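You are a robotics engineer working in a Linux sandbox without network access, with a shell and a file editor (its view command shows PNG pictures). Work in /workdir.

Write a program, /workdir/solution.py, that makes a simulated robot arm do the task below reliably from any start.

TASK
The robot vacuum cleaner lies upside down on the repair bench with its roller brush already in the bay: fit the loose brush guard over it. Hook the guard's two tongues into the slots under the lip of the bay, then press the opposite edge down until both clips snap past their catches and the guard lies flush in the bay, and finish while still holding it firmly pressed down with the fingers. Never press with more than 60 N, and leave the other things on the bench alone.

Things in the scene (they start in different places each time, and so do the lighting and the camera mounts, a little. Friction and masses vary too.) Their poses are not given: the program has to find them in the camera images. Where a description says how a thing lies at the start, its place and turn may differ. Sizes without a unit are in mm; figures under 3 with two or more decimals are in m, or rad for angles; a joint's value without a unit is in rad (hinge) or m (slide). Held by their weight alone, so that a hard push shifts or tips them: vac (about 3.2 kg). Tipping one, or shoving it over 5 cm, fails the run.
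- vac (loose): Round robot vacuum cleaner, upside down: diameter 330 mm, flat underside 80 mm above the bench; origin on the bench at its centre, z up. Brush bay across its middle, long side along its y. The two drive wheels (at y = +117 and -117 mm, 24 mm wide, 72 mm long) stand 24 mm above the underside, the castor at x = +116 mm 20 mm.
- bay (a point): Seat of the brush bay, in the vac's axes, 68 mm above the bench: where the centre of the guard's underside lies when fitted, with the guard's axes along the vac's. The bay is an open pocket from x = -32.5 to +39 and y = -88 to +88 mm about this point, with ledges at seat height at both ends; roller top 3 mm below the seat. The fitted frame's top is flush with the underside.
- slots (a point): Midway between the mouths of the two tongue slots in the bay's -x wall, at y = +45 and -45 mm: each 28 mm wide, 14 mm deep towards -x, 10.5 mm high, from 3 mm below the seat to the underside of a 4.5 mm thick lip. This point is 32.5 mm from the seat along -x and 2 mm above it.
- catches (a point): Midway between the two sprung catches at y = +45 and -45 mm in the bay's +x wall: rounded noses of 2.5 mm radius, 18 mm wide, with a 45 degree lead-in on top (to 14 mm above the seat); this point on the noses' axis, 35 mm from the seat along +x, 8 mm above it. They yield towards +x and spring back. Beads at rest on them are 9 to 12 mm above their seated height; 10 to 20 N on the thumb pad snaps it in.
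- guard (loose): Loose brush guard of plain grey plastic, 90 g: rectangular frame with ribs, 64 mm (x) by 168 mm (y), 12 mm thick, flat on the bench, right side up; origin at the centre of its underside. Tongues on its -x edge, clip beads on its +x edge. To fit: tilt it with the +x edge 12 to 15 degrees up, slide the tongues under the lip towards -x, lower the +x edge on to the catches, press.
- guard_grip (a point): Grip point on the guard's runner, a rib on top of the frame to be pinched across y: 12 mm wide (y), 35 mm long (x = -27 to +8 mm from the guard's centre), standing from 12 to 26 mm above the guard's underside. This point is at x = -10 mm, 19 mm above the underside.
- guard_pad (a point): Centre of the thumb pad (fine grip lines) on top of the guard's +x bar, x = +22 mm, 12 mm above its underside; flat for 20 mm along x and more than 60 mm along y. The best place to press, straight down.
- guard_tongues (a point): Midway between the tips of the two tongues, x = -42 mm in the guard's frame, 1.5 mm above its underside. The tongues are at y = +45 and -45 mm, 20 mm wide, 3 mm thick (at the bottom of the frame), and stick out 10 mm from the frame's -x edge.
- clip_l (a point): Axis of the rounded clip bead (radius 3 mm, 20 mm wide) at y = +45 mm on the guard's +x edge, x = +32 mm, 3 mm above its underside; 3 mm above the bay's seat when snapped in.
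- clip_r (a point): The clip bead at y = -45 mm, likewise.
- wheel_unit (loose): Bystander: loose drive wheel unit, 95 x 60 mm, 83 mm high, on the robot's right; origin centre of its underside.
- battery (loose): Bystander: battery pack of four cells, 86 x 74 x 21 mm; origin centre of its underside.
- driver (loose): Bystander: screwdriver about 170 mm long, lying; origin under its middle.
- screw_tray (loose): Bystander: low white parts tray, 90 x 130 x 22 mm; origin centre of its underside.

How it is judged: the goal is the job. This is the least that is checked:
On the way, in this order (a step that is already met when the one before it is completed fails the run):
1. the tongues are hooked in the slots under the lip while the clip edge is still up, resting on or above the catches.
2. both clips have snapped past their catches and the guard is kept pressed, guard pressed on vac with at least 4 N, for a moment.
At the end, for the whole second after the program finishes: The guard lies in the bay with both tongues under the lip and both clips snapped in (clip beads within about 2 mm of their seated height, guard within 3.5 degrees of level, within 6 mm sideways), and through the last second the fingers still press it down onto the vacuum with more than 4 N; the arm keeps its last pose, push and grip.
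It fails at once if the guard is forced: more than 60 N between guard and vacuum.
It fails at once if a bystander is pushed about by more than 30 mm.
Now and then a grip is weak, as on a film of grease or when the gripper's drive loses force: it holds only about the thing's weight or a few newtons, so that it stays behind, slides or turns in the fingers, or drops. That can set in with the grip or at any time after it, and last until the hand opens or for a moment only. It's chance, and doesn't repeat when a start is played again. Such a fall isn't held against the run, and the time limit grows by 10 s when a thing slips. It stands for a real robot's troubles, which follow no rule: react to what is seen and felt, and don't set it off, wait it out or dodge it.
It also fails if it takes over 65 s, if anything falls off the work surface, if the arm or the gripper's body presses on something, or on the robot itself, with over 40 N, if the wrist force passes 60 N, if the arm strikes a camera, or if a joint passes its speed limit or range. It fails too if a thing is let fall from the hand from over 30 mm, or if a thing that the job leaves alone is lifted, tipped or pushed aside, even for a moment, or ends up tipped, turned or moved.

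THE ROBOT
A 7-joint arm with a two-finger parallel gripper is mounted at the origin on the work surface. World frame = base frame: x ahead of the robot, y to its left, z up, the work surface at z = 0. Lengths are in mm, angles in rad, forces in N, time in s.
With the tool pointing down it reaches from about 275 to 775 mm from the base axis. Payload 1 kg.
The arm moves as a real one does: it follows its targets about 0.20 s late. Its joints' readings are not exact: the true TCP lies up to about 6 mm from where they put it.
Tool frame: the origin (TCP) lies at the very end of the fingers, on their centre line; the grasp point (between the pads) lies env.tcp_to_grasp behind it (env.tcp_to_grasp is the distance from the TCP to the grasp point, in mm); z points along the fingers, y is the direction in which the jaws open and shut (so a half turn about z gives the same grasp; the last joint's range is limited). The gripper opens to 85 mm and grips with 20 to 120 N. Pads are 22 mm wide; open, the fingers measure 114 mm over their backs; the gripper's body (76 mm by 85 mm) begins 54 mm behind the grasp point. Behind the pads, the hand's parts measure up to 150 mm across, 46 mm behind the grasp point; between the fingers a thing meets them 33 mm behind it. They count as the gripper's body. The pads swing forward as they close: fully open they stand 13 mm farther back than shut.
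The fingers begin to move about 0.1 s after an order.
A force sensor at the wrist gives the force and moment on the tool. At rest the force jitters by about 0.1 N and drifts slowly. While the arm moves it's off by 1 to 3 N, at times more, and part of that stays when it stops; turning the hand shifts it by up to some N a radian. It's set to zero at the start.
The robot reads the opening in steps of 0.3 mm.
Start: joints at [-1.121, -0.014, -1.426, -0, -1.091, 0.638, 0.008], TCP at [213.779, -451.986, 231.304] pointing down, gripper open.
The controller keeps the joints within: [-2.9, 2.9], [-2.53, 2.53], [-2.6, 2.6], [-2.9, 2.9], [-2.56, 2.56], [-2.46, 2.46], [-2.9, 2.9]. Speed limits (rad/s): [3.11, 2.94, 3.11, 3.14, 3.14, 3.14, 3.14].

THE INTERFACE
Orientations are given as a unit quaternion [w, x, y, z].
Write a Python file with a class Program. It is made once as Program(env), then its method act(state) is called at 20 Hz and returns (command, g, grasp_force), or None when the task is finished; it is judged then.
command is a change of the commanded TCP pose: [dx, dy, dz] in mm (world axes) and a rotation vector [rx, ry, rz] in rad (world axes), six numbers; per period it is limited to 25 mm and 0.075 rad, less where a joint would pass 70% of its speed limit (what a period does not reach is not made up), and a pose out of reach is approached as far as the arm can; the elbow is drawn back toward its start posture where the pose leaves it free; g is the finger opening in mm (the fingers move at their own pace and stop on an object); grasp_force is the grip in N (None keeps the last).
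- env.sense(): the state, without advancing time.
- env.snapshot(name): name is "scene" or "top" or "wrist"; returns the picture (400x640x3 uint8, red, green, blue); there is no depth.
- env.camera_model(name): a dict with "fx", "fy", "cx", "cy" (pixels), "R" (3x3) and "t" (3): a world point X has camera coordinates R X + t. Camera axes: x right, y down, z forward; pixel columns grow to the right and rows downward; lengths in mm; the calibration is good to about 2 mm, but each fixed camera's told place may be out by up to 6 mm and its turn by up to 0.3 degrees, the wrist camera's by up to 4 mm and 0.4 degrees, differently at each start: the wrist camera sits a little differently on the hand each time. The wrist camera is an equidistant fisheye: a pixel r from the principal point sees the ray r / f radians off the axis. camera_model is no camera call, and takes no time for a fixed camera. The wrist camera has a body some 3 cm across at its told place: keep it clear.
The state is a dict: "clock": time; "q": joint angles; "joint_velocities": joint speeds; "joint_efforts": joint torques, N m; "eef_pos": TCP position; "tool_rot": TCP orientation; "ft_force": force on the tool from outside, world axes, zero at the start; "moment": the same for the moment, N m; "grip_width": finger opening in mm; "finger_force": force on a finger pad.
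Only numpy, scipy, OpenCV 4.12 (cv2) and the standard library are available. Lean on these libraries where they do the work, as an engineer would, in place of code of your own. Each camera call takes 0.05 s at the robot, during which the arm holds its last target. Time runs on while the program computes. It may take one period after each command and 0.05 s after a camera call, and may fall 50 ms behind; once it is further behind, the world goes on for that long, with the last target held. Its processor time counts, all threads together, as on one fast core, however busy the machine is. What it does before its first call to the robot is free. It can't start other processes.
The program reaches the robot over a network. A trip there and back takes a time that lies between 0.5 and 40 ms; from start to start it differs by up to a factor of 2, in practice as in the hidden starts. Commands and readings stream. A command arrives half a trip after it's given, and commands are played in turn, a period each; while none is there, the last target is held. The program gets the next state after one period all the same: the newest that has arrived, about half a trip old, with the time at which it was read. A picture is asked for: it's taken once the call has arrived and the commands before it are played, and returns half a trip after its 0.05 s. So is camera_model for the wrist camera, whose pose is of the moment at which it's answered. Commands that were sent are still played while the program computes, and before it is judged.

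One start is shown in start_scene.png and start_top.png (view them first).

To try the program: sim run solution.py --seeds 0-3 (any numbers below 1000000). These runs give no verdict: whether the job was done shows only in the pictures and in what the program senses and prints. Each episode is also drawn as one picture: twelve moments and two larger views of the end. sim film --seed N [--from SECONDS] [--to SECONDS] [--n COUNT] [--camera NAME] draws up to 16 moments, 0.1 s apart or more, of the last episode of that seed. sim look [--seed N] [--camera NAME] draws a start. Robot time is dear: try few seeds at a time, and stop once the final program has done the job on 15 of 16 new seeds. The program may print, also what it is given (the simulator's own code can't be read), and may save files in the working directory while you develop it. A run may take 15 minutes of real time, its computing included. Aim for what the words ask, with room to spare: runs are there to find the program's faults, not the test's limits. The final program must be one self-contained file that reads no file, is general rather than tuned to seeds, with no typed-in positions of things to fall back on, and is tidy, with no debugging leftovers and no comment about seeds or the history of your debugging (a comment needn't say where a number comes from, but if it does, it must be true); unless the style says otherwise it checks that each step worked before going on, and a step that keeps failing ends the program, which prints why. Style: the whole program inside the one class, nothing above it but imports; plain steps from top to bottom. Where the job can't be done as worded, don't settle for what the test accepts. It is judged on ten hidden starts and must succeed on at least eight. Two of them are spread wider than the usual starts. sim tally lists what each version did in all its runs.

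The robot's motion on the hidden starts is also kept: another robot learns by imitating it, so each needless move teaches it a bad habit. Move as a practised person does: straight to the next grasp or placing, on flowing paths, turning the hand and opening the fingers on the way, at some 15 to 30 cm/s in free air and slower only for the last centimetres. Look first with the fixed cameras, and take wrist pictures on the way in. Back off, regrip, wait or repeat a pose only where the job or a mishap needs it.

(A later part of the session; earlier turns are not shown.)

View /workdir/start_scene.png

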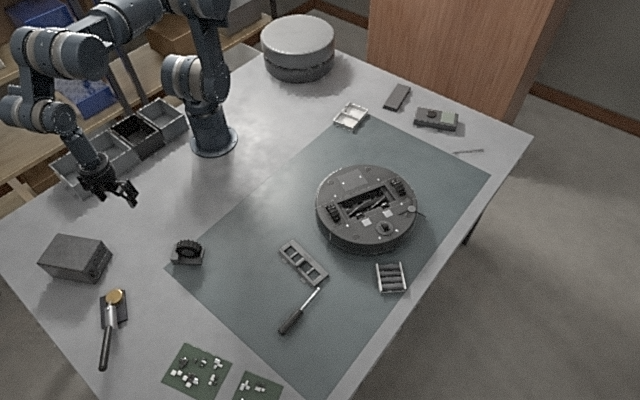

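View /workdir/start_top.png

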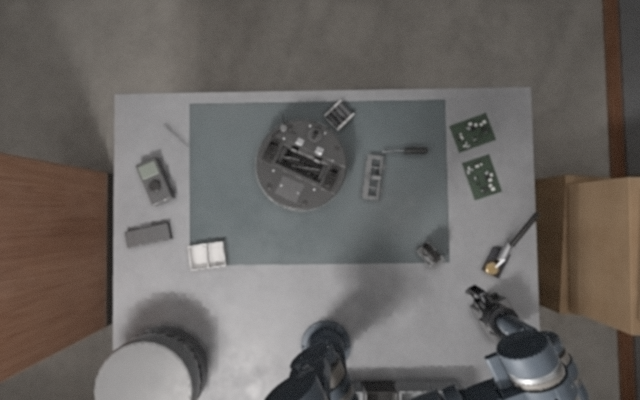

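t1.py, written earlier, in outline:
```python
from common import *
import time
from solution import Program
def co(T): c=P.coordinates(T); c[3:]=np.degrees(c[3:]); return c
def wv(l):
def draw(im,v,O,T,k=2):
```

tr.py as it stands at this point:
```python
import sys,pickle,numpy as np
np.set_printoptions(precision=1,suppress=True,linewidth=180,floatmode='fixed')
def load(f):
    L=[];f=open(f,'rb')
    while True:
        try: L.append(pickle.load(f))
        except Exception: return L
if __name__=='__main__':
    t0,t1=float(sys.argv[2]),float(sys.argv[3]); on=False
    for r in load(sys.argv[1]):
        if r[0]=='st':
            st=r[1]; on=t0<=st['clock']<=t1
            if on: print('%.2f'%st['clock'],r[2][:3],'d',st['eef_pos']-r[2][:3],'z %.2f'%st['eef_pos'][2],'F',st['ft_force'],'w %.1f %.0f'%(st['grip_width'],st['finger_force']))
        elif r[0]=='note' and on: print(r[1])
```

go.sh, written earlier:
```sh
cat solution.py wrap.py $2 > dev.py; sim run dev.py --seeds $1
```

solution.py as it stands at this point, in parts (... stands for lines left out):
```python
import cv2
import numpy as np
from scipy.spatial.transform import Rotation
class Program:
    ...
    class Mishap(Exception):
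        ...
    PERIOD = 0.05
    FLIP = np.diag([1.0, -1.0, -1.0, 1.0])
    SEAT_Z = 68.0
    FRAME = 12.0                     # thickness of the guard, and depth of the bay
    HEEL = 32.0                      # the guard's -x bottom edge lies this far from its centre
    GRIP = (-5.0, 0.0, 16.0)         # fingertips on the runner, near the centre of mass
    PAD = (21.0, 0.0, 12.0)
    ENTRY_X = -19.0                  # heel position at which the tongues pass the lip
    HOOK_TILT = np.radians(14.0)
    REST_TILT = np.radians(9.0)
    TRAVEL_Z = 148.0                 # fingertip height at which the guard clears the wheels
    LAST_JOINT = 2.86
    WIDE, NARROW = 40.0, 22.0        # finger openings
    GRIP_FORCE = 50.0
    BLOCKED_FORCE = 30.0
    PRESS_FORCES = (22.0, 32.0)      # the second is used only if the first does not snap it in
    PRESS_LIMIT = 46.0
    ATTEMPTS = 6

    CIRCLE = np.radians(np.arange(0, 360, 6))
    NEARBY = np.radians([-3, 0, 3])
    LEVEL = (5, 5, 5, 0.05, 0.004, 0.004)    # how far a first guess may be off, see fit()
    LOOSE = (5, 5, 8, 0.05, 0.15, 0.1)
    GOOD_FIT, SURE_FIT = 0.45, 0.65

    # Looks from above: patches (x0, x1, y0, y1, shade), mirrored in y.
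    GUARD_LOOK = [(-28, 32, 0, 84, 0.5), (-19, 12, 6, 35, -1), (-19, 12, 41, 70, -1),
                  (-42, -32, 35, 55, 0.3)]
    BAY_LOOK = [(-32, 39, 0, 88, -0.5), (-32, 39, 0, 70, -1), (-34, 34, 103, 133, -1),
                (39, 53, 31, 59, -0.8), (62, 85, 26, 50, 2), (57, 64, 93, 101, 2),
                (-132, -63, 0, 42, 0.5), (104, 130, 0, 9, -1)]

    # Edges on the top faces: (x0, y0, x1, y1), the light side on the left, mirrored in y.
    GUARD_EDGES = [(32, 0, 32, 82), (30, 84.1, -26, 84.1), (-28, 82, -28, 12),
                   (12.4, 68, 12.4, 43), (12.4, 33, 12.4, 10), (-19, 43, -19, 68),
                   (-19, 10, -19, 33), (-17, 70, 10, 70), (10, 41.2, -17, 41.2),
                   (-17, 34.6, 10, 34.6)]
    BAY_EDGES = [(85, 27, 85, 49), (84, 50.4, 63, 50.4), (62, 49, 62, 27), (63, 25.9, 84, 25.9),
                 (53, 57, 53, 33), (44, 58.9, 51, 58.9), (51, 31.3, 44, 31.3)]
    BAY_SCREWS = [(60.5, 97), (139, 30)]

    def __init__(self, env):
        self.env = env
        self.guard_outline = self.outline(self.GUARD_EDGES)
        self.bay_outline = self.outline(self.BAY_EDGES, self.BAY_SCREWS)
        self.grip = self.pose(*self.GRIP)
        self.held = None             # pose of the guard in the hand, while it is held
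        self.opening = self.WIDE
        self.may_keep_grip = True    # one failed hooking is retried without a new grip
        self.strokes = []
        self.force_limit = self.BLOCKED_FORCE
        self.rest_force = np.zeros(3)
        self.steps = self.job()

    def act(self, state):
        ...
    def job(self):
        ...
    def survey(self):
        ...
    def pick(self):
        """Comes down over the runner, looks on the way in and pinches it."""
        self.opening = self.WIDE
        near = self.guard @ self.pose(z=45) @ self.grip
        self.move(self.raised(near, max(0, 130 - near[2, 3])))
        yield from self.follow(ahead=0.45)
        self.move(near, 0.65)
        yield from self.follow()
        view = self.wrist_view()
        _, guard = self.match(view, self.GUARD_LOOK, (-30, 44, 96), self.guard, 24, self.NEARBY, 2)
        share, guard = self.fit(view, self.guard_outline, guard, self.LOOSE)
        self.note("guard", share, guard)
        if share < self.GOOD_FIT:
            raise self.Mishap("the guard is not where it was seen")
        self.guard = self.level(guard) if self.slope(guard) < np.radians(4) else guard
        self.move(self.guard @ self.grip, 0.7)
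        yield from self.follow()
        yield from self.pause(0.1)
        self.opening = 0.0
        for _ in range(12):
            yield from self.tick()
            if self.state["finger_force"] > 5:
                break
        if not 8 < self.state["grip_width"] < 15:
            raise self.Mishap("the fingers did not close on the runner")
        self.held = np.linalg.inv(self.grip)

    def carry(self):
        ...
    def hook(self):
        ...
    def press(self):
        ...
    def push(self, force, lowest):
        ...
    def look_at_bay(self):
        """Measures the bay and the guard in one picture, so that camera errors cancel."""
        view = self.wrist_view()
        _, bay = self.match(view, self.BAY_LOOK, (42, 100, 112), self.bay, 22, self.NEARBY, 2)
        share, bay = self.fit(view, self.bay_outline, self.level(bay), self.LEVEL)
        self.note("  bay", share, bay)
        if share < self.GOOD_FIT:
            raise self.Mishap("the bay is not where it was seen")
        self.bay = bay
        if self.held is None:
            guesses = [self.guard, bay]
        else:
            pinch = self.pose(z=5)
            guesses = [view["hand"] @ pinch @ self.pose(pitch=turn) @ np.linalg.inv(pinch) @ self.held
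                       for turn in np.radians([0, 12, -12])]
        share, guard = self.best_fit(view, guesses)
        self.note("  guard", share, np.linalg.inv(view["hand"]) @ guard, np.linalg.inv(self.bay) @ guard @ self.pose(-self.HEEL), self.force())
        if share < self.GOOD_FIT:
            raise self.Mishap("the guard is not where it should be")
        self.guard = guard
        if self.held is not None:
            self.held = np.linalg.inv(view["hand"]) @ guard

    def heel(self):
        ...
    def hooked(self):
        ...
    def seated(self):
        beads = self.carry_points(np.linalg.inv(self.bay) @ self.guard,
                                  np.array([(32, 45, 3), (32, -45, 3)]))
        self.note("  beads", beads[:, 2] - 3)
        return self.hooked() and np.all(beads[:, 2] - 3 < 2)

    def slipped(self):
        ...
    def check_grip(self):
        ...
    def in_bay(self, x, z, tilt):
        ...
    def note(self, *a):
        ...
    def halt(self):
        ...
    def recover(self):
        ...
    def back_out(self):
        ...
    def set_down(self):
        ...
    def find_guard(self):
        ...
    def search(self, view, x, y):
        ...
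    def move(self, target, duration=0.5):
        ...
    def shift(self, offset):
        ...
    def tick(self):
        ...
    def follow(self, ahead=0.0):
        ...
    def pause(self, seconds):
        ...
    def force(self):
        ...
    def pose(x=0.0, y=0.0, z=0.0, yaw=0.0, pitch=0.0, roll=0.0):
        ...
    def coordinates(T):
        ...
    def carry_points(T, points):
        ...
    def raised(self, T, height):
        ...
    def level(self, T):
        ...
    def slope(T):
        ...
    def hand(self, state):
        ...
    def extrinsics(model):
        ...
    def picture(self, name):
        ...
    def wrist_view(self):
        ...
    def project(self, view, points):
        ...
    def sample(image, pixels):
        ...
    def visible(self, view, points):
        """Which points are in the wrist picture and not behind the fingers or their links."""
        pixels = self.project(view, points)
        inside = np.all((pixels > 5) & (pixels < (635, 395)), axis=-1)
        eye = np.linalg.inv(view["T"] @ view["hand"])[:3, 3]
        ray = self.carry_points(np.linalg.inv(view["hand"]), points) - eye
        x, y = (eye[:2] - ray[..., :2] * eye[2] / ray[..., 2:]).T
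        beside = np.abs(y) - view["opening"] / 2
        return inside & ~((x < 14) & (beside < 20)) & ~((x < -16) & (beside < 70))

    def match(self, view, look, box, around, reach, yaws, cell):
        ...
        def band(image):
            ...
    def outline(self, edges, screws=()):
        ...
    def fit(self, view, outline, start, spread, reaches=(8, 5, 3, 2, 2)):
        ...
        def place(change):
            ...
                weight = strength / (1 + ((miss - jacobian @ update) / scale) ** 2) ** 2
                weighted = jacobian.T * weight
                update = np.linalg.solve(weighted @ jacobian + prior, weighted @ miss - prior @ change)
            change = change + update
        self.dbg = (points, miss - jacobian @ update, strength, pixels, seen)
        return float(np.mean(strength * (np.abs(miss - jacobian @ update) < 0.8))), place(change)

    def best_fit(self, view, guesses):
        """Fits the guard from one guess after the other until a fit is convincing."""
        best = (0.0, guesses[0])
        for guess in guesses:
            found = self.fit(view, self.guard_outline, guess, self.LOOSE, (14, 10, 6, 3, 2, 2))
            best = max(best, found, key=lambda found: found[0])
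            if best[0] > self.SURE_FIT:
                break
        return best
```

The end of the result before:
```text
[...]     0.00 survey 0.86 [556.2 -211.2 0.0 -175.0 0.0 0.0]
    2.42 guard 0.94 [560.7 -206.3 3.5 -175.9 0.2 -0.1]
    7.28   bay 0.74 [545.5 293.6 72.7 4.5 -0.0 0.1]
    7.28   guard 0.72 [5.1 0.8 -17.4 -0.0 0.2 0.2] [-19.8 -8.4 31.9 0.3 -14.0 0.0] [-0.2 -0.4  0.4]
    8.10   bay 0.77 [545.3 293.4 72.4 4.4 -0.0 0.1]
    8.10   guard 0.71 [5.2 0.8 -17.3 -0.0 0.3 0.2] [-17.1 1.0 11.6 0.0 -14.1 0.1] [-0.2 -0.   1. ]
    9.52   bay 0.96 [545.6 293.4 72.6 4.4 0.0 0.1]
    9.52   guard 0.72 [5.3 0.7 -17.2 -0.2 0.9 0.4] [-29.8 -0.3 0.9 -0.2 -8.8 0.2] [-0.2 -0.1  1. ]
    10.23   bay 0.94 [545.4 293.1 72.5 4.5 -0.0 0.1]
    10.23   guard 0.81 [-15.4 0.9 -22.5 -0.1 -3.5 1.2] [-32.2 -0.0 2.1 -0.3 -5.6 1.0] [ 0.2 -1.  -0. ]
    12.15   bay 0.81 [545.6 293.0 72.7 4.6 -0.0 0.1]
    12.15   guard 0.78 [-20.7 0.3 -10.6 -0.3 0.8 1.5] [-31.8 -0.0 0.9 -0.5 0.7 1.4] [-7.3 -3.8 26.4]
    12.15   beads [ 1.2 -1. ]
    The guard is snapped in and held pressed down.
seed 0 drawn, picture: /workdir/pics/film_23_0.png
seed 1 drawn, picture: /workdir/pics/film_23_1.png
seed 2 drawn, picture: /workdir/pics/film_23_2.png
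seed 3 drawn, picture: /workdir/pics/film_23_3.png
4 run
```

```bash
cd /workdir; cat > rp.py <<'E'
from t1 import *
from tr import load
class FE:
    def __init__(s,r): s.r=r; s.k=0
    def sense(s): s.k+=1; return s.r[3] if s.k==1 else s.r[4]
    def snapshot(s,n): return s.r[2]
def looks(f):
    L=load(f); out=[]
    m=[r for r in L if r[0]=='model'][0][2]; st=[r for r in L if r[0]=='pic'][0][3]
    P.mount=dict(m,T=P.extrinsics(m)@P.hand(st))
    for r in L:
        if r[0]=='pic' and r[1]=='wrist':
            P.env=FE(r); out.append(dict(im=r[2],v=P.wrist_view(),n={}))
        if r[0]=='note' and out: out[-1]['n'][r[2][0]]=r[2][1:]
    for o in out:
        n=o['n']
        o['bay']=n['  bay'][1] if '  bay' in n else None
        o['g']=n['guard'][1] if 'guard' in n else n['found'][1] if 'found' in n else o['v']['hand']@n['  guard'][1] if '  guard' in n else None
    return out
def show(o,k=2.4,crop=(130,60,540,330)):
    im=o['im']; im=draw(im,o['v'],GO,o['g'],k) if o['g'] is not None else cv2.resize(im,None,fx=k,fy=k)
    if o['bay'] is not None: im=draw2(im,o['v'],BO,o['bay'],k)
    return im[int(crop[1]*k):int(crop[3]*k),int(crop[0]*k):int(crop[2]*k)]
def draw2(im,v,O,T,k):
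    for p in P.project(v,P.carry_points(T,O[0])): cv2.circle(im,tuple(np.round(((p+.5)*k-.5)*8).astype(int).tolist()),8,(0,200,0),-1,cv2.LINE_AA,3)
    return im
E
python3 -c "
from rp import *
A=looks('data/run_178967925.pkl'); B=looks('data/run_178966866.pkl')
save('a.png',tile([show(o) for o in (A[4],A[5],A[7],B[5],B[2],B[3])],2))"
```

View /workdir/a.png

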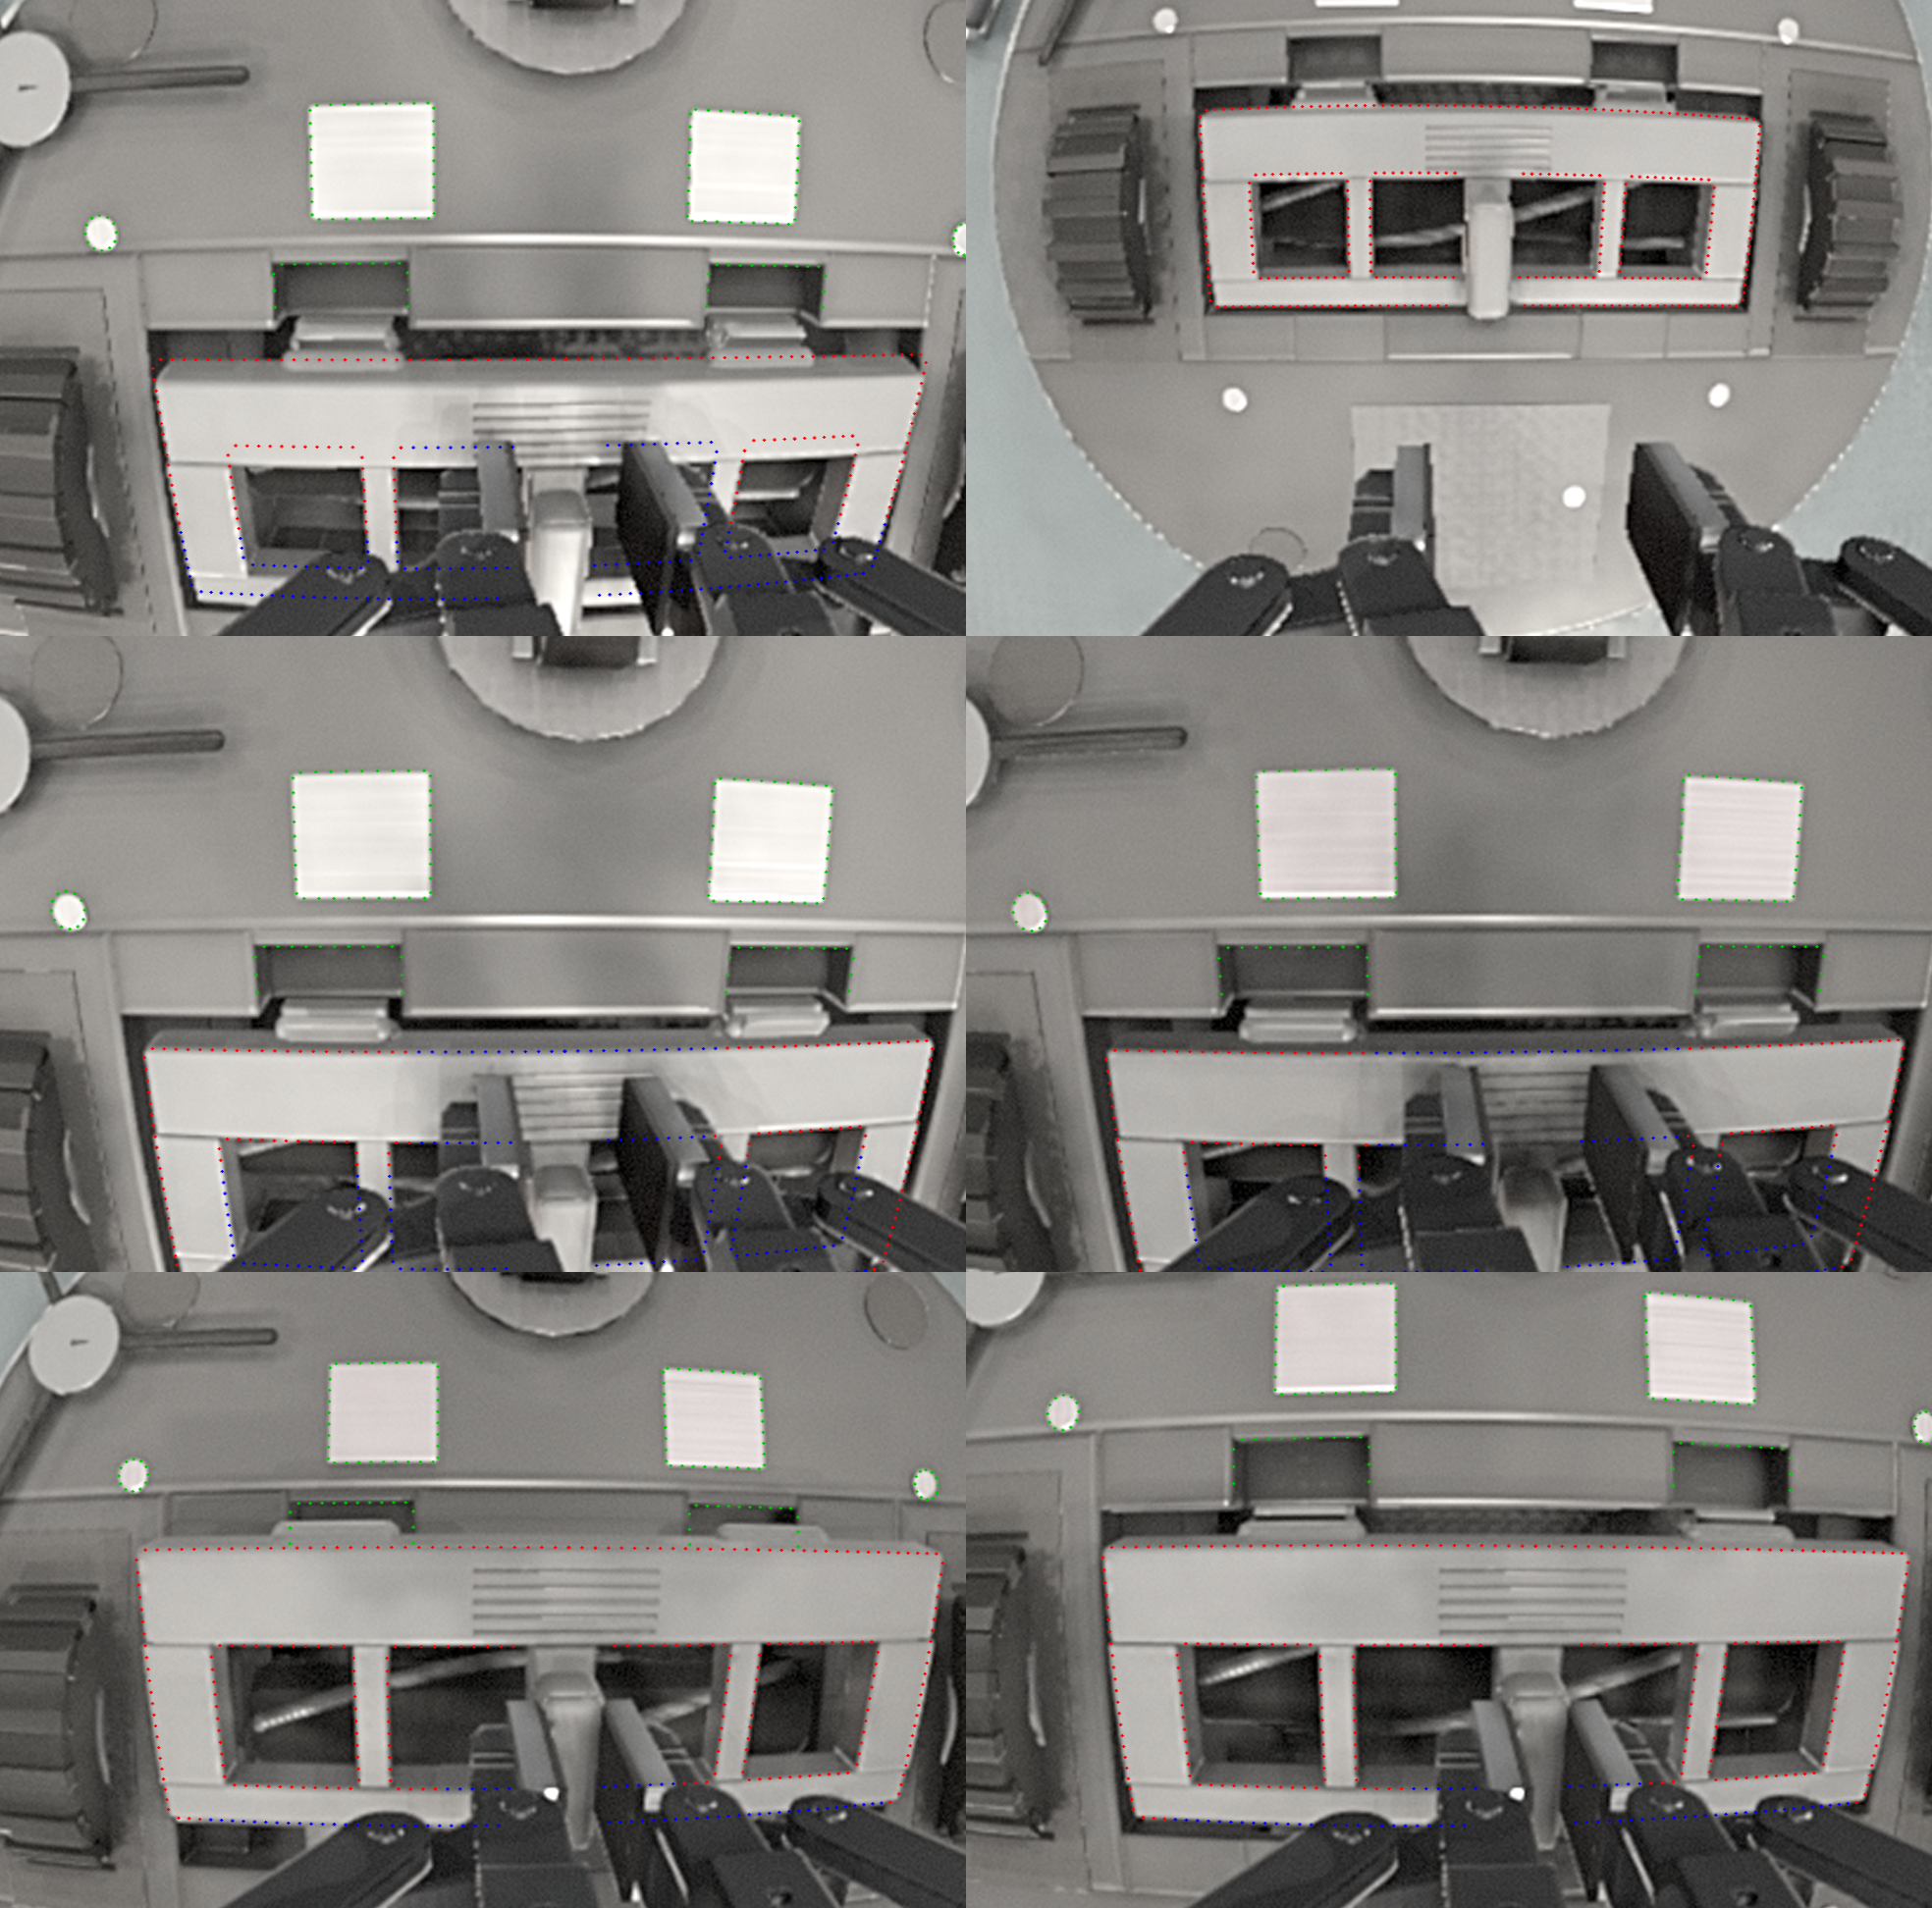

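```bash
cd /workdir; python3 - <<'E'
s=open('solution.py').read()
a=s.index("    def best_fit")
s=s[:a]+'''    def best_fit(self, view, guesses):
        """Fits the guard from one guess after the other until a fit is convincing.

        The clip edge is left out at first: from afar it is easily taken for the edge below it.
        """
        best = (0.0, guesses[0])
        for guess in guesses:
            _, guess = self.fit(view, self.rough_outline, guess, self.LOOSE, (14, 9, 5, 3))
            found = self.fit(view, self.guard_outline, guess, self.LOOSE, (3, 2, 2))
            best = max(best, found, key=lambda found: found[0])
            if best[0] > self.SURE_FIT:
                break
        return best
'''
s=s.replace("        self.bay_outline =","        self.rough_outline = self.outline(self.GUARD_EDGES[1:])\n        self.bay_outline =")
s=s.replace("share, guard = self.fit(view, self.guard_outline, guard, self.LOOSE)","share, guard = self.best_fit(view, [guard])")
s=s.replace("return inside & ~((x < 14) & (beside < 20)) & ~((x < -16) & (beside < 70))","return inside & (beside > np.select([x < -16, x < -8, x < 14], [85, 35, 20], -np.inf))")
s=s.replace("0.45, 0.65","0.5, 0.72").replace("beads[:, 2] - 3 < 2)","beads[:, 2] - 3 < 3)")
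open('solution.py','w').write(s)
E
cat > t2.py <<'E'
from rp import *
import sys
P.guard_outline=GO; P.rough_outline=P.outline(P.GUARD_EDGES[1:])
rng=np.random.default_rng(0); R=[];RB=[]
for f in sorted(glob.glob(sys.argv[1])):
    for i,o in enumerate(looks(f)):
        if o['g'] is None: continue
        q,G=P.best_fit(o['v'],[o['g']]); r=segres(P.GUARD_EDGES,GO); R.append(r)
        bad=[]
        for k in range(12):
            q2,G2=P.best_fit(o['v'],[G@P.pose(*(rng.uniform(-1,1,6)*[4,3,4,.03,.12,.04]))])
            e=co(np.linalg.inv(G)@G2)
            if np.abs(e).max()>1.5: bad.append(round(q2,2))
        rel=co(np.linalg.inv(o['bay'])@G@P.pose(-32)) if o['bay'] is not None else co(G)
        if o['bay'] is not None: P.fit(o['v'],BO,o['bay'],P.LEVEL); RB.append(segres(P.BAY_EDGES,BO,P.BAY_SCREWS))
        print(f[-9:-4],i,'%.2f'%q,rel,bad)
print(np.nanmedian(R,0),np.nanmedian(RB,0))
E
python3 t2.py 'data/run_1789*'
```

```text
64449 0 0.94 [ 651.2 -131.2    3.2 -143.0   -0.2   -0.0] []
64449 1 0.82 [-17.1   6.4  35.4   0.2 -13.7  -0.2] []
64449 2 0.87 [-19.0   0.1  10.2   0.0 -14.0  -0.1] []
64449 3 0.91 [-29.7  -0.2   0.2  -0.1  -9.3   0.1] []
64449 4 0.99 [-32.4   0.1   1.2  -0.6  -6.2   1.0] []
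64449 5 0.98 [-32.5  -0.2   0.9  -0.7   1.1   1.4] [0.9, 0.89, 0.27, 0.52, 0.48, 0.46, 0.49, 0.88, 0.63]
66818 0 0.97 [533.1 126.8   3.2  90.3  -0.8   0.1] []
66818 1 0.83 [-16.3   1.8  32.5   0.1 -14.5   0.0] []
66818 2 0.86 [-19.4  -0.5   8.6  -0.1 -13.9  -0.0] []
66818 3 0.88 [-29.6   0.3  -0.1   0.3  -9.3   0.1] []
66818 4 0.94 [-31.9   0.1   0.5  -0.1  -6.8   0.6] []
66818 5 0.94 [-32.5  -0.0  -0.2   0.5   0.9  -0.5] [0.34, 0.57, 0.54, 0.5, 0.61, 0.89, 0.78, 0.89, 0.52]
66866 0 0.94 [ 560.7 -206.3    3.5 -175.9    0.3   -0.1] []
66866 1 0.73 [-19.7  -8.3  31.9   0.3 -14.1   0.1] []
66866 2 0.71 [-17.1   1.0  11.6   0.0 -14.2   0.1] []
66866 3 0.86 [-29.8  -0.3   0.4  -0.1  -9.3   0.0] []
66866 4 0.80 [-32.3   0.1   1.8  -0.1  -5.5   0.5] []
66866 5 0.89 [-32.2  -0.0   0.6  -0.1   1.1   0.3] [0.52, 0.63, 0.84, 0.41, 0.87, 0.89]
67925 0 1.00 [469.5 296.8   1.0  40.3  -1.6  -0.2] []
67925 1 0.78 [-13.1   1.0  33.2   1.2 -15.2  -0.6] [0.36]
67925 2 0.81 [-19.4  -0.8   7.7   0.2 -14.5  -0.1] []
67925 3 0.88 [-29.6   0.3   0.7   0.0  -8.7  -0.2] []
67925 4 0.92 [-32.3   0.1   1.0  -0.2  -6.1   0.5] []
67925 5 0.89 [ 602.2 -135.0   74.4  -23.6  -10.2   -0.4] []
67925 6 0.94 [-31.8  -0.0  -0.2   0.0  -7.4   0.2] [0.42, 0.44]
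67925 7 0.94 [-32.5  -0.1  -0.1   0.5   1.0  -0.8] [0.51, 0.49, 0.83, 0.51, 0.31, 0.5, 0.26]
[ 0.0  0.3 -0.1  0.1  0.0  0.1  0.1  0.1  0.1  0.1] [-0.3  0.2 -0.1 -0.1 -0.2  0.2 -0.2 -0.1 -1.5]
```

```bash
cd /workdir; python3 - <<'E'
s=open('solution.py').read()
a=s.index("    def best_fit")
s=s[:a]+'''    def best_fit(self, view, guesses):
        """Fits the guard from one guess after the other until a fit is convincing.

        The wide search leaves out the clip edge, which is easily taken for the edge below it.
        """
        best = (0.0, guesses[0])
        for guess in guesses:
            _, rough = self.fit(view, self.rough_outline, guess, self.LOOSE, (14, 9, 5, 3))
            fits = [self.fit(view, self.guard_outline, start, self.LOOSE, (3, 2, 2))
                    for start in (guess, rough)]
            best = max(best, *fits, key=lambda found: found[0])
            if best[0] > self.SURE_FIT:
                break
        return best
'''
s=s.replace("0.5, 0.72","0.5, 0.75").replace("guesses = [self.guard, bay]","guesses = [self.guard, self.raised(bay, 0)]")
s=s.replace("[self.guard, self.raised(bay, 0)]","[self.guard, bay]")
open('solution.py','w').write(s)
E
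python3 - <<'E'
from rp import *
np.set_printoptions(precision=2)
for f in sorted(glob.glob('data/run_1789*')):
  for o in looks(f)[1:3]:
    r=[]
    for c in ((139,30),(139,-30),(60.5,97),(60.5,-97)):
        g=np.moveaxis(np.mgrid[-8:8.1:.2,-8:8.1:.2,0:1][...,0],0,-1)+(*c,12)
        a=P.sample(o['v']['image'],P.project(o['v'],P.carry_points(o['bay'],g))); m=a>(np.percentile(a,95)+np.median(a))/2
        r+=list(g[m][:,:2].mean(0))+[np.sqrt(m.sum()*.04/np.pi)]
    print(np.array(r))
E
```

```text
[141.32  30.35   3.82 141.16 -30.37   3.69  60.45  97.09   3.53  59.92 -96.25   3.67]
[142.28  30.27   4.33 141.14 -30.45   3.67  60.27  97.06   3.53  59.91 -96.48   3.62]
[141.51  30.20   3.74 141.29 -30.29   3.66  60.43  96.80   3.85  59.93 -96.80   4.29]
[142.90  30.21   4.35 142.10 -30.52   3.97  60.45  96.99   3.82  59.77 -96.95   4.19]
[141.51  30.23   3.75 141.15 -30.31   3.68  60.50  96.97   3.86  60.61 -96.44   3.62]
[141.48  30.25   3.73 141.30 -30.29   3.61  60.40  96.98   3.82  60.62 -96.43   3.62]
[141.59  30.21   3.70 141.57 -30.36   3.63  60.50  96.73   3.70  60.60 -96.63   3.82]
[142.88  30.31   4.39 142.57 -30.39   4.05  60.43  96.82   3.63  60.42 -96.74   3.82]
```

```bash
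cd /workdir; sed -i 's/BAY_SCREWS = .*/BAY_SCREWS = [(60.4, 96.8), (141.3, 30.3)]/; s/(85, 27, 85, 49)/(84.8, 27, 84.8, 49)/' solution.py; sh go.sh 4-11 | grep -v -e '  bay' -e drawn
```

```text
seed 4: ran (12.98 s, 0.14 s of it while the program computed)
  peaks (forces smoothed over 0.04 s; joint_speed as a share of its limit): {'wrist_N': 27.23, 'joint_speed': 0.26}
  printed:
    data/run_179813747.pkl
    0.00 vac 0.75 [554.3 -225.5 68.0 -25.0 0.0 0.0]
    0.00 survey 0.85 [473.6 189.0 0.0 28.0 0.0 0.0]
    3.28 guard 0.94 [478.2 191.6 -1.1 27.7 -1.6 -0.0]
    7.16   guard 0.79 [4.4 0.9 -17.9 0.4 -1.0 -0.1] [-27.8 -1.4 34.1 -0.3 -15.2 -0.1] [-0.2 -0.  -0.2]
    7.97   guard 0.84 [4.4 0.9 -17.9 0.3 -0.9 -0.1] [-17.4 -0.4 11.0 -0.1 -14.0 -0.0] [-0.1  0.5  0.3]
    9.39   guard 0.87 [4.3 0.9 -17.9 0.3 -0.3 -0.1] [-29.5 -0.3 0.6 -0.0 -8.8 0.0] [-0.1  0.   0.5]
    10.11   guard 0.87 [-16.7 0.6 -24.0 0.1 -4.5 0.3] [-32.3 -0.2 0.5 -0.0 -6.3 0.3] [ 0.8 -0.1  0.2]
    11.68   guard 0.94 [-23.7 0.2 -16.3 0.3 1.3 -0.2] [-32.5 -0.1 0.0 0.2 1.1 -0.2] [-5.2  2.8 26.7]
    11.68   beads [-1.4 -1. ]
    The guard is snapped in and held pressed down.
seed 5: ran (12.08 s, 0.18 s of it while the program computed)
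  peaks (forces smoothed over 0.04 s; joint_speed as a share of its limit): {'wrist_N': 32.25, 'joint_speed': 0.24}
  printed:
    data/run_179813175.pkl
    0.00 vac 0.57 [485.5 111.6 68.0 -12.0 0.0 0.0]
    0.00 survey 0.82 [602.2 -259.1 0.0 -45.0 0.0 0.0]
    2.47 guard 0.96 [610.9 -262.1 -0.6 -44.5 -1.4 -0.2]
    6.18   guard 0.78 [5.6 -0.0 -15.1 -0.1 -0.5 0.1] [-24.1 -5.2 37.3 0.4 -14.8 0.2] [-0.1 -0.7  0.4]
    6.99   guard 0.81 [5.5 -0.0 -15.1 -0.2 -0.3 0.1] [-17.6 1.2 11.4 0.1 -14.0 0.1] [-0.1  0.2  0.3]
    8.40   guard 0.85 [5.6 -0.1 -15.1 -0.1 -0.3 0.1] [-29.9 -0.7 0.0 -0.1 -9.4 -0.1] [ 0.6 -0.2  0.7]
    9.12   guard 0.85 [-16.8 0.1 -23.4 0.1 -5.0 0.3] [-31.9 -0.4 0.7 -0.1 -7.0 0.3] [0.1 0.5 0.1]
    10.78   guard 0.93 [-21.6 0.5 -14.7 0.2 1.1 0.0] [-32.5 -0.3 0.4 0.0 1.1 0.0] [-7.4 -2.2 30.6]
    10.78   beads [-0.8 -0.9]
    The guard is snapped in and held pressed down.
seed 6: ran (13.95 s, 0.17 s of it while the program computed)
  peaks (forces smoothed over 0.04 s; joint_speed as a share of its limit): {'wrist_N': 30.88, 'joint_speed': 0.31}
  printed:
    data/run_179815295.pkl
    0.00 vac 0.69 [524.0 -163.3 68.0 -7.0 0.0 0.0]
    0.00 survey 0.86 [518.7 176.0 0.0 126.0 0.0 0.0]
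    3.57 guard 0.98 [526.9 181.1 5.0 125.1 -0.2 -0.4]
    7.72   guard 0.82 [3.5 -0.4 -21.4 0.2 3.8 -0.1] [-22.2 -3.5 29.4 0.9 -10.6 -0.1] [-0.2 -0.2  0.2]
    8.54   guard 0.81 [3.3 -0.4 -21.6 0.2 4.6 -0.2] [-18.5 -0.5 11.4 -0.0 -13.4 -0.1] [-0.1 -0.1  0.3]
    9.96   guard 0.84 [3.2 -0.3 -21.7 0.3 5.1 -0.4] [-29.8 -0.2 0.6 0.1 -8.8 -0.1] [-0.7  0.   0. ]
    10.68   guard 0.95 [-16.0 0.2 -24.3 -0.0 -3.1 0.2] [-32.3 -0.1 1.0 -0.0 -6.3 0.3] [ 0.1  0.  -0.3]
    12.64   guard 0.95 [-21.1 0.7 -9.9 0.5 1.6 -0.5] [-32.6 -0.0 0.7 0.4 1.6 -0.5] [-7.9  2.9 28.9]
    12.64   beads [-1.5 -0.7]
    The guard is snapped in and held pressed down.
seed 7: ran (12.03 s, 0.12 s of it while the program computed)
  peaks (forces smoothed over 0.04 s; joint_speed as a share of its limit): {'wrist_N': 31.56, 'joint_speed': 0.24}
  printed:
    data/run_179813015.pkl
    0.00 vac 0.65 [445.7 178.7 68.0 -15.0 0.0 0.0]
    0.00 survey 0.84 [544.9 -139.1 0.0 -65.0 0.0 0.0]
    2.52 guard 0.91 [551.8 -133.7 2.0 -65.1 0.1 0.1]
    6.03   guard 0.71 [4.8 2.0 -16.3 0.0 -0.2 0.2] [-19.6 -7.8 34.6 0.7 -14.5 0.4] [0.3 0.3 0.2]
    6.84   guard 0.76 [4.9 2.0 -16.3 -0.0 0.0 0.2] [-17.7 0.9 11.5 -0.0 -14.0 0.1] [0.5 0.2 0.2]
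    8.26   guard 0.85 [5.0 2.0 -16.2 0.0 -0.2 0.1] [-30.5 -1.5 -0.0 -0.0 -9.5 -0.3] [ 0.4 -0.3  0.4]
    8.97   guard 0.98 [-16.3 0.9 -22.3 0.0 -3.6 0.6] [-32.3 -0.4 1.4 -0.2 -5.8 0.5] [0.1 0.6 0.1]
    10.73   guard 0.89 [-20.3 1.1 -12.2 0.6 0.9 -0.6] [-32.6 -0.7 0.1 0.5 0.9 -0.7] [-7.7 -2.8 30.2]
    10.73   beads [-1.4 -0.4]
    The guard is snapped in and held pressed down.
seed 8: ran (18.94 s, 0.17 s of it while the program computed)
  peaks (forces smoothed over 0.04 s; joint_speed as a share of its limit): {'wrist_N': 28.29, 'joint_speed': 0.59}
  printed:
    data/run_179967661.pkl
    0.00 vac 0.72 [581.4 -178.9 68.0 16.0 0.0 0.0]
    0.00 survey 0.83 [492.5 90.7 0.0 -79.0 0.0 0.0]
    2.99 guard 1.00 [497.4 98.3 3.4 -79.3 0.0 0.3]
    6.71   guard 0.89 [-0.7 2.1 -25.4 0.0 12.5 -0.4] [-23.3 -2.7 34.0 -0.2 -1.7 -0.9] [ 0.4 -0.3 -0.8]
    Attempt 1: the guard has slipped in the fingers.
    9.68 found 0.83 [493.3 -199.3 83.1 16.3 -1.2 -0.5]
    10.51 guard 0.95 [493.1 -199.0 82.9 16.5 -1.5 -0.8]
    12.78   guard 0.78 [4.2 2.0 -17.5 -0.1 -0.6 -0.3] [-20.2 2.6 32.1 0.1 -14.5 -0.3] [0.1 0.4 0.2]
    13.58   guard 0.85 [4.1 2.0 -17.8 -0.0 -0.4 -0.4] [-17.4 -1.2 11.3 0.0 -14.0 -0.1] [0.1 0.1 0.9]
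    15.00   guard 0.92 [4.1 2.0 -17.6 -0.1 -0.3 -0.4] [-29.4 -0.3 0.9 -0.1 -9.3 0.1] [-0.2 -0.   0.5]
    15.72   guard 0.85 [-15.9 0.6 -25.0 0.2 -5.6 -0.7] [-32.3 -0.2 -0.9 0.2 -7.5 -0.5] [ 0.1 -0.3  0. ]
    17.63   guard 0.94 [-21.6 0.9 -12.2 0.2 0.7 -0.7] [-32.5 -0.2 -0.3 0.2 0.7 -0.6] [-9.   2.4 26.6]
    17.63   beads [-1.6 -0.6]
    The guard is snapped in and held pressed down.
seed 9: ran (12.97 s, 0.13 s of it while the program computed)
  peaks (forces smoothed over 0.04 s; joint_speed as a share of its limit): {'wrist_N': 28.74, 'joint_speed': 0.34}
  printed:
    data/run_179987520.pkl
    0.00 vac 0.55 [550.7 284.4 68.0 17.0 0.0 0.0]
    0.00 survey 0.87 [467.9 -201.0 0.0 65.0 0.0 0.0]
    2.67 guard 0.94 [467.2 -204.5 2.7 64.7 -1.2 -0.2]
    6.79   guard 0.93 [4.1 -0.7 -17.0 0.4 0.1 -0.8] [-14.2 -6.0 34.5 1.7 -14.2 -0.7] [-0.4  0.3 -0.8]
    7.62   guard 0.90 [4.1 -0.9 -17.2 0.1 -0.2 -0.4] [-18.4 -0.7 10.3 -0.2 -14.6 0.4] [-0.2  0.2  0. ]
    9.03   guard 0.97 [4.2 -0.8 -17.0 0.2 -0.0 -0.3] [-29.5 -0.0 0.4 -0.1 -9.2 -0.1] [-0.1  0.3 -0.9]
    9.75   guard 0.90 [-14.9 0.4 -24.1 -0.1 -6.6 0.4] [-31.4 0.1 -0.8 -0.3 -8.6 0.5] [0.2 0.3 0.7]
    11.67   guard 0.96 [-21.7 0.7 -12.6 0.4 0.4 -0.8] [-32.7 0.1 -0.9 0.3 0.3 -0.8] [-8.  -3.  27.5]
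    11.67   beads [-1.9 -0.7]
    The guard is snapped in and held pressed down.
seed 10: ran (13.49 s, 0.15 s of it while the program computed)
  peaks (forces smoothed over 0.04 s; joint_speed as a share of its limit): {'wrist_N': 27.02, 'joint_speed': 0.26}
  printed:
    data/run_180005450.pkl
    0.00 vac 0.69 [507.7 -261.1 68.0 -20.0 0.0 0.0]
    0.00 survey 0.88 [475.4 257.8 0.0 75.0 0.0 0.0]
    3.49 guard 0.99 [473.7 258.1 0.0 74.3 -1.3 0.0]
    7.67   guard 0.79 [4.6 3.4 -17.6 0.1 -0.7 -0.2] [-20.6 -0.1 34.3 0.6 -14.9 -0.2] [ 0.5 -0.6 -0.3]
    8.48   guard 0.87 [4.7 3.4 -17.6 0.1 -0.9 -0.2] [-17.0 -1.2 11.1 -0.0 -14.4 -0.1] [ 0.3 -0.4  0.4]
    9.90   guard 0.90 [4.6 3.5 -17.6 0.1 -0.2 -0.1] [-29.8 -0.7 0.5 -0.0 -8.6 0.1] [-0.5 -0.2  0.6]
    10.62   guard 0.92 [-16.3 1.4 -23.3 -0.0 -4.6 0.4] [-32.3 -0.1 0.6 -0.1 -6.4 0.5] [-0.   0.1  0.1]
    12.18   guard 0.91 [-23.2 1.0 -14.9 0.3 1.2 -0.2] [-32.3 -0.2 0.4 0.2 1.0 -0.2] [-5.7  3.5 24. ]
    12.18   beads [-0.8 -0.6]
    The guard is snapped in and held pressed down.
seed 11: ran (15.36 s, 0.14 s of it while the program computed)
  peaks (forces smoothed over 0.04 s; joint_speed as a share of its limit): {'wrist_N': 29.33, 'joint_speed': 0.4}
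  printed:
    data/run_180007974.pkl
    0.00 vac 0.71 [598.1 -176.7 68.0 -27.0 0.0 0.0]
    0.00 survey 0.84 [492.8 161.5 0.0 175.0 0.0 0.0]
    4.17 guard 0.89 [510.3 165.5 -0.9 175.0 2.7 -1.2]
    9.34   guard 0.82 [5.4 -0.5 -16.2 0.2 -0.1 -0.9] [-20.9 -5.4 39.1 0.7 -14.4 -0.8] [-0.1  0.9 -0.5]
    10.16   guard 0.83 [5.4 -0.4 -16.1 0.2 -0.0 -0.9] [-19.4 0.5 8.2 -0.1 -13.9 -0.0] [0.1 0.2 0.5]
    11.57   guard 0.87 [5.4 -0.5 -16.0 0.1 0.0 -0.8] [-29.2 0.1 0.3 0.1 -9.4 0.2] [-0.1  0.2  0.3]
    12.28   guard 0.92 [-16.2 -0.0 -22.6 0.1 -3.0 -0.1] [-32.8 -0.1 1.6 -0.1 -5.1 0.1] [ 0.2 -0.3  0.1]
    14.05   guard 0.90 [-22.8 -0.2 -13.8 0.3 1.6 -0.5] [-32.4 -0.3 0.7 0.1 1.5 -0.3] [-7.6  3.  27.1]
    14.05   beads [-1.3 -0.7]
    The guard is snapped in and held pressed down.
8 run
```

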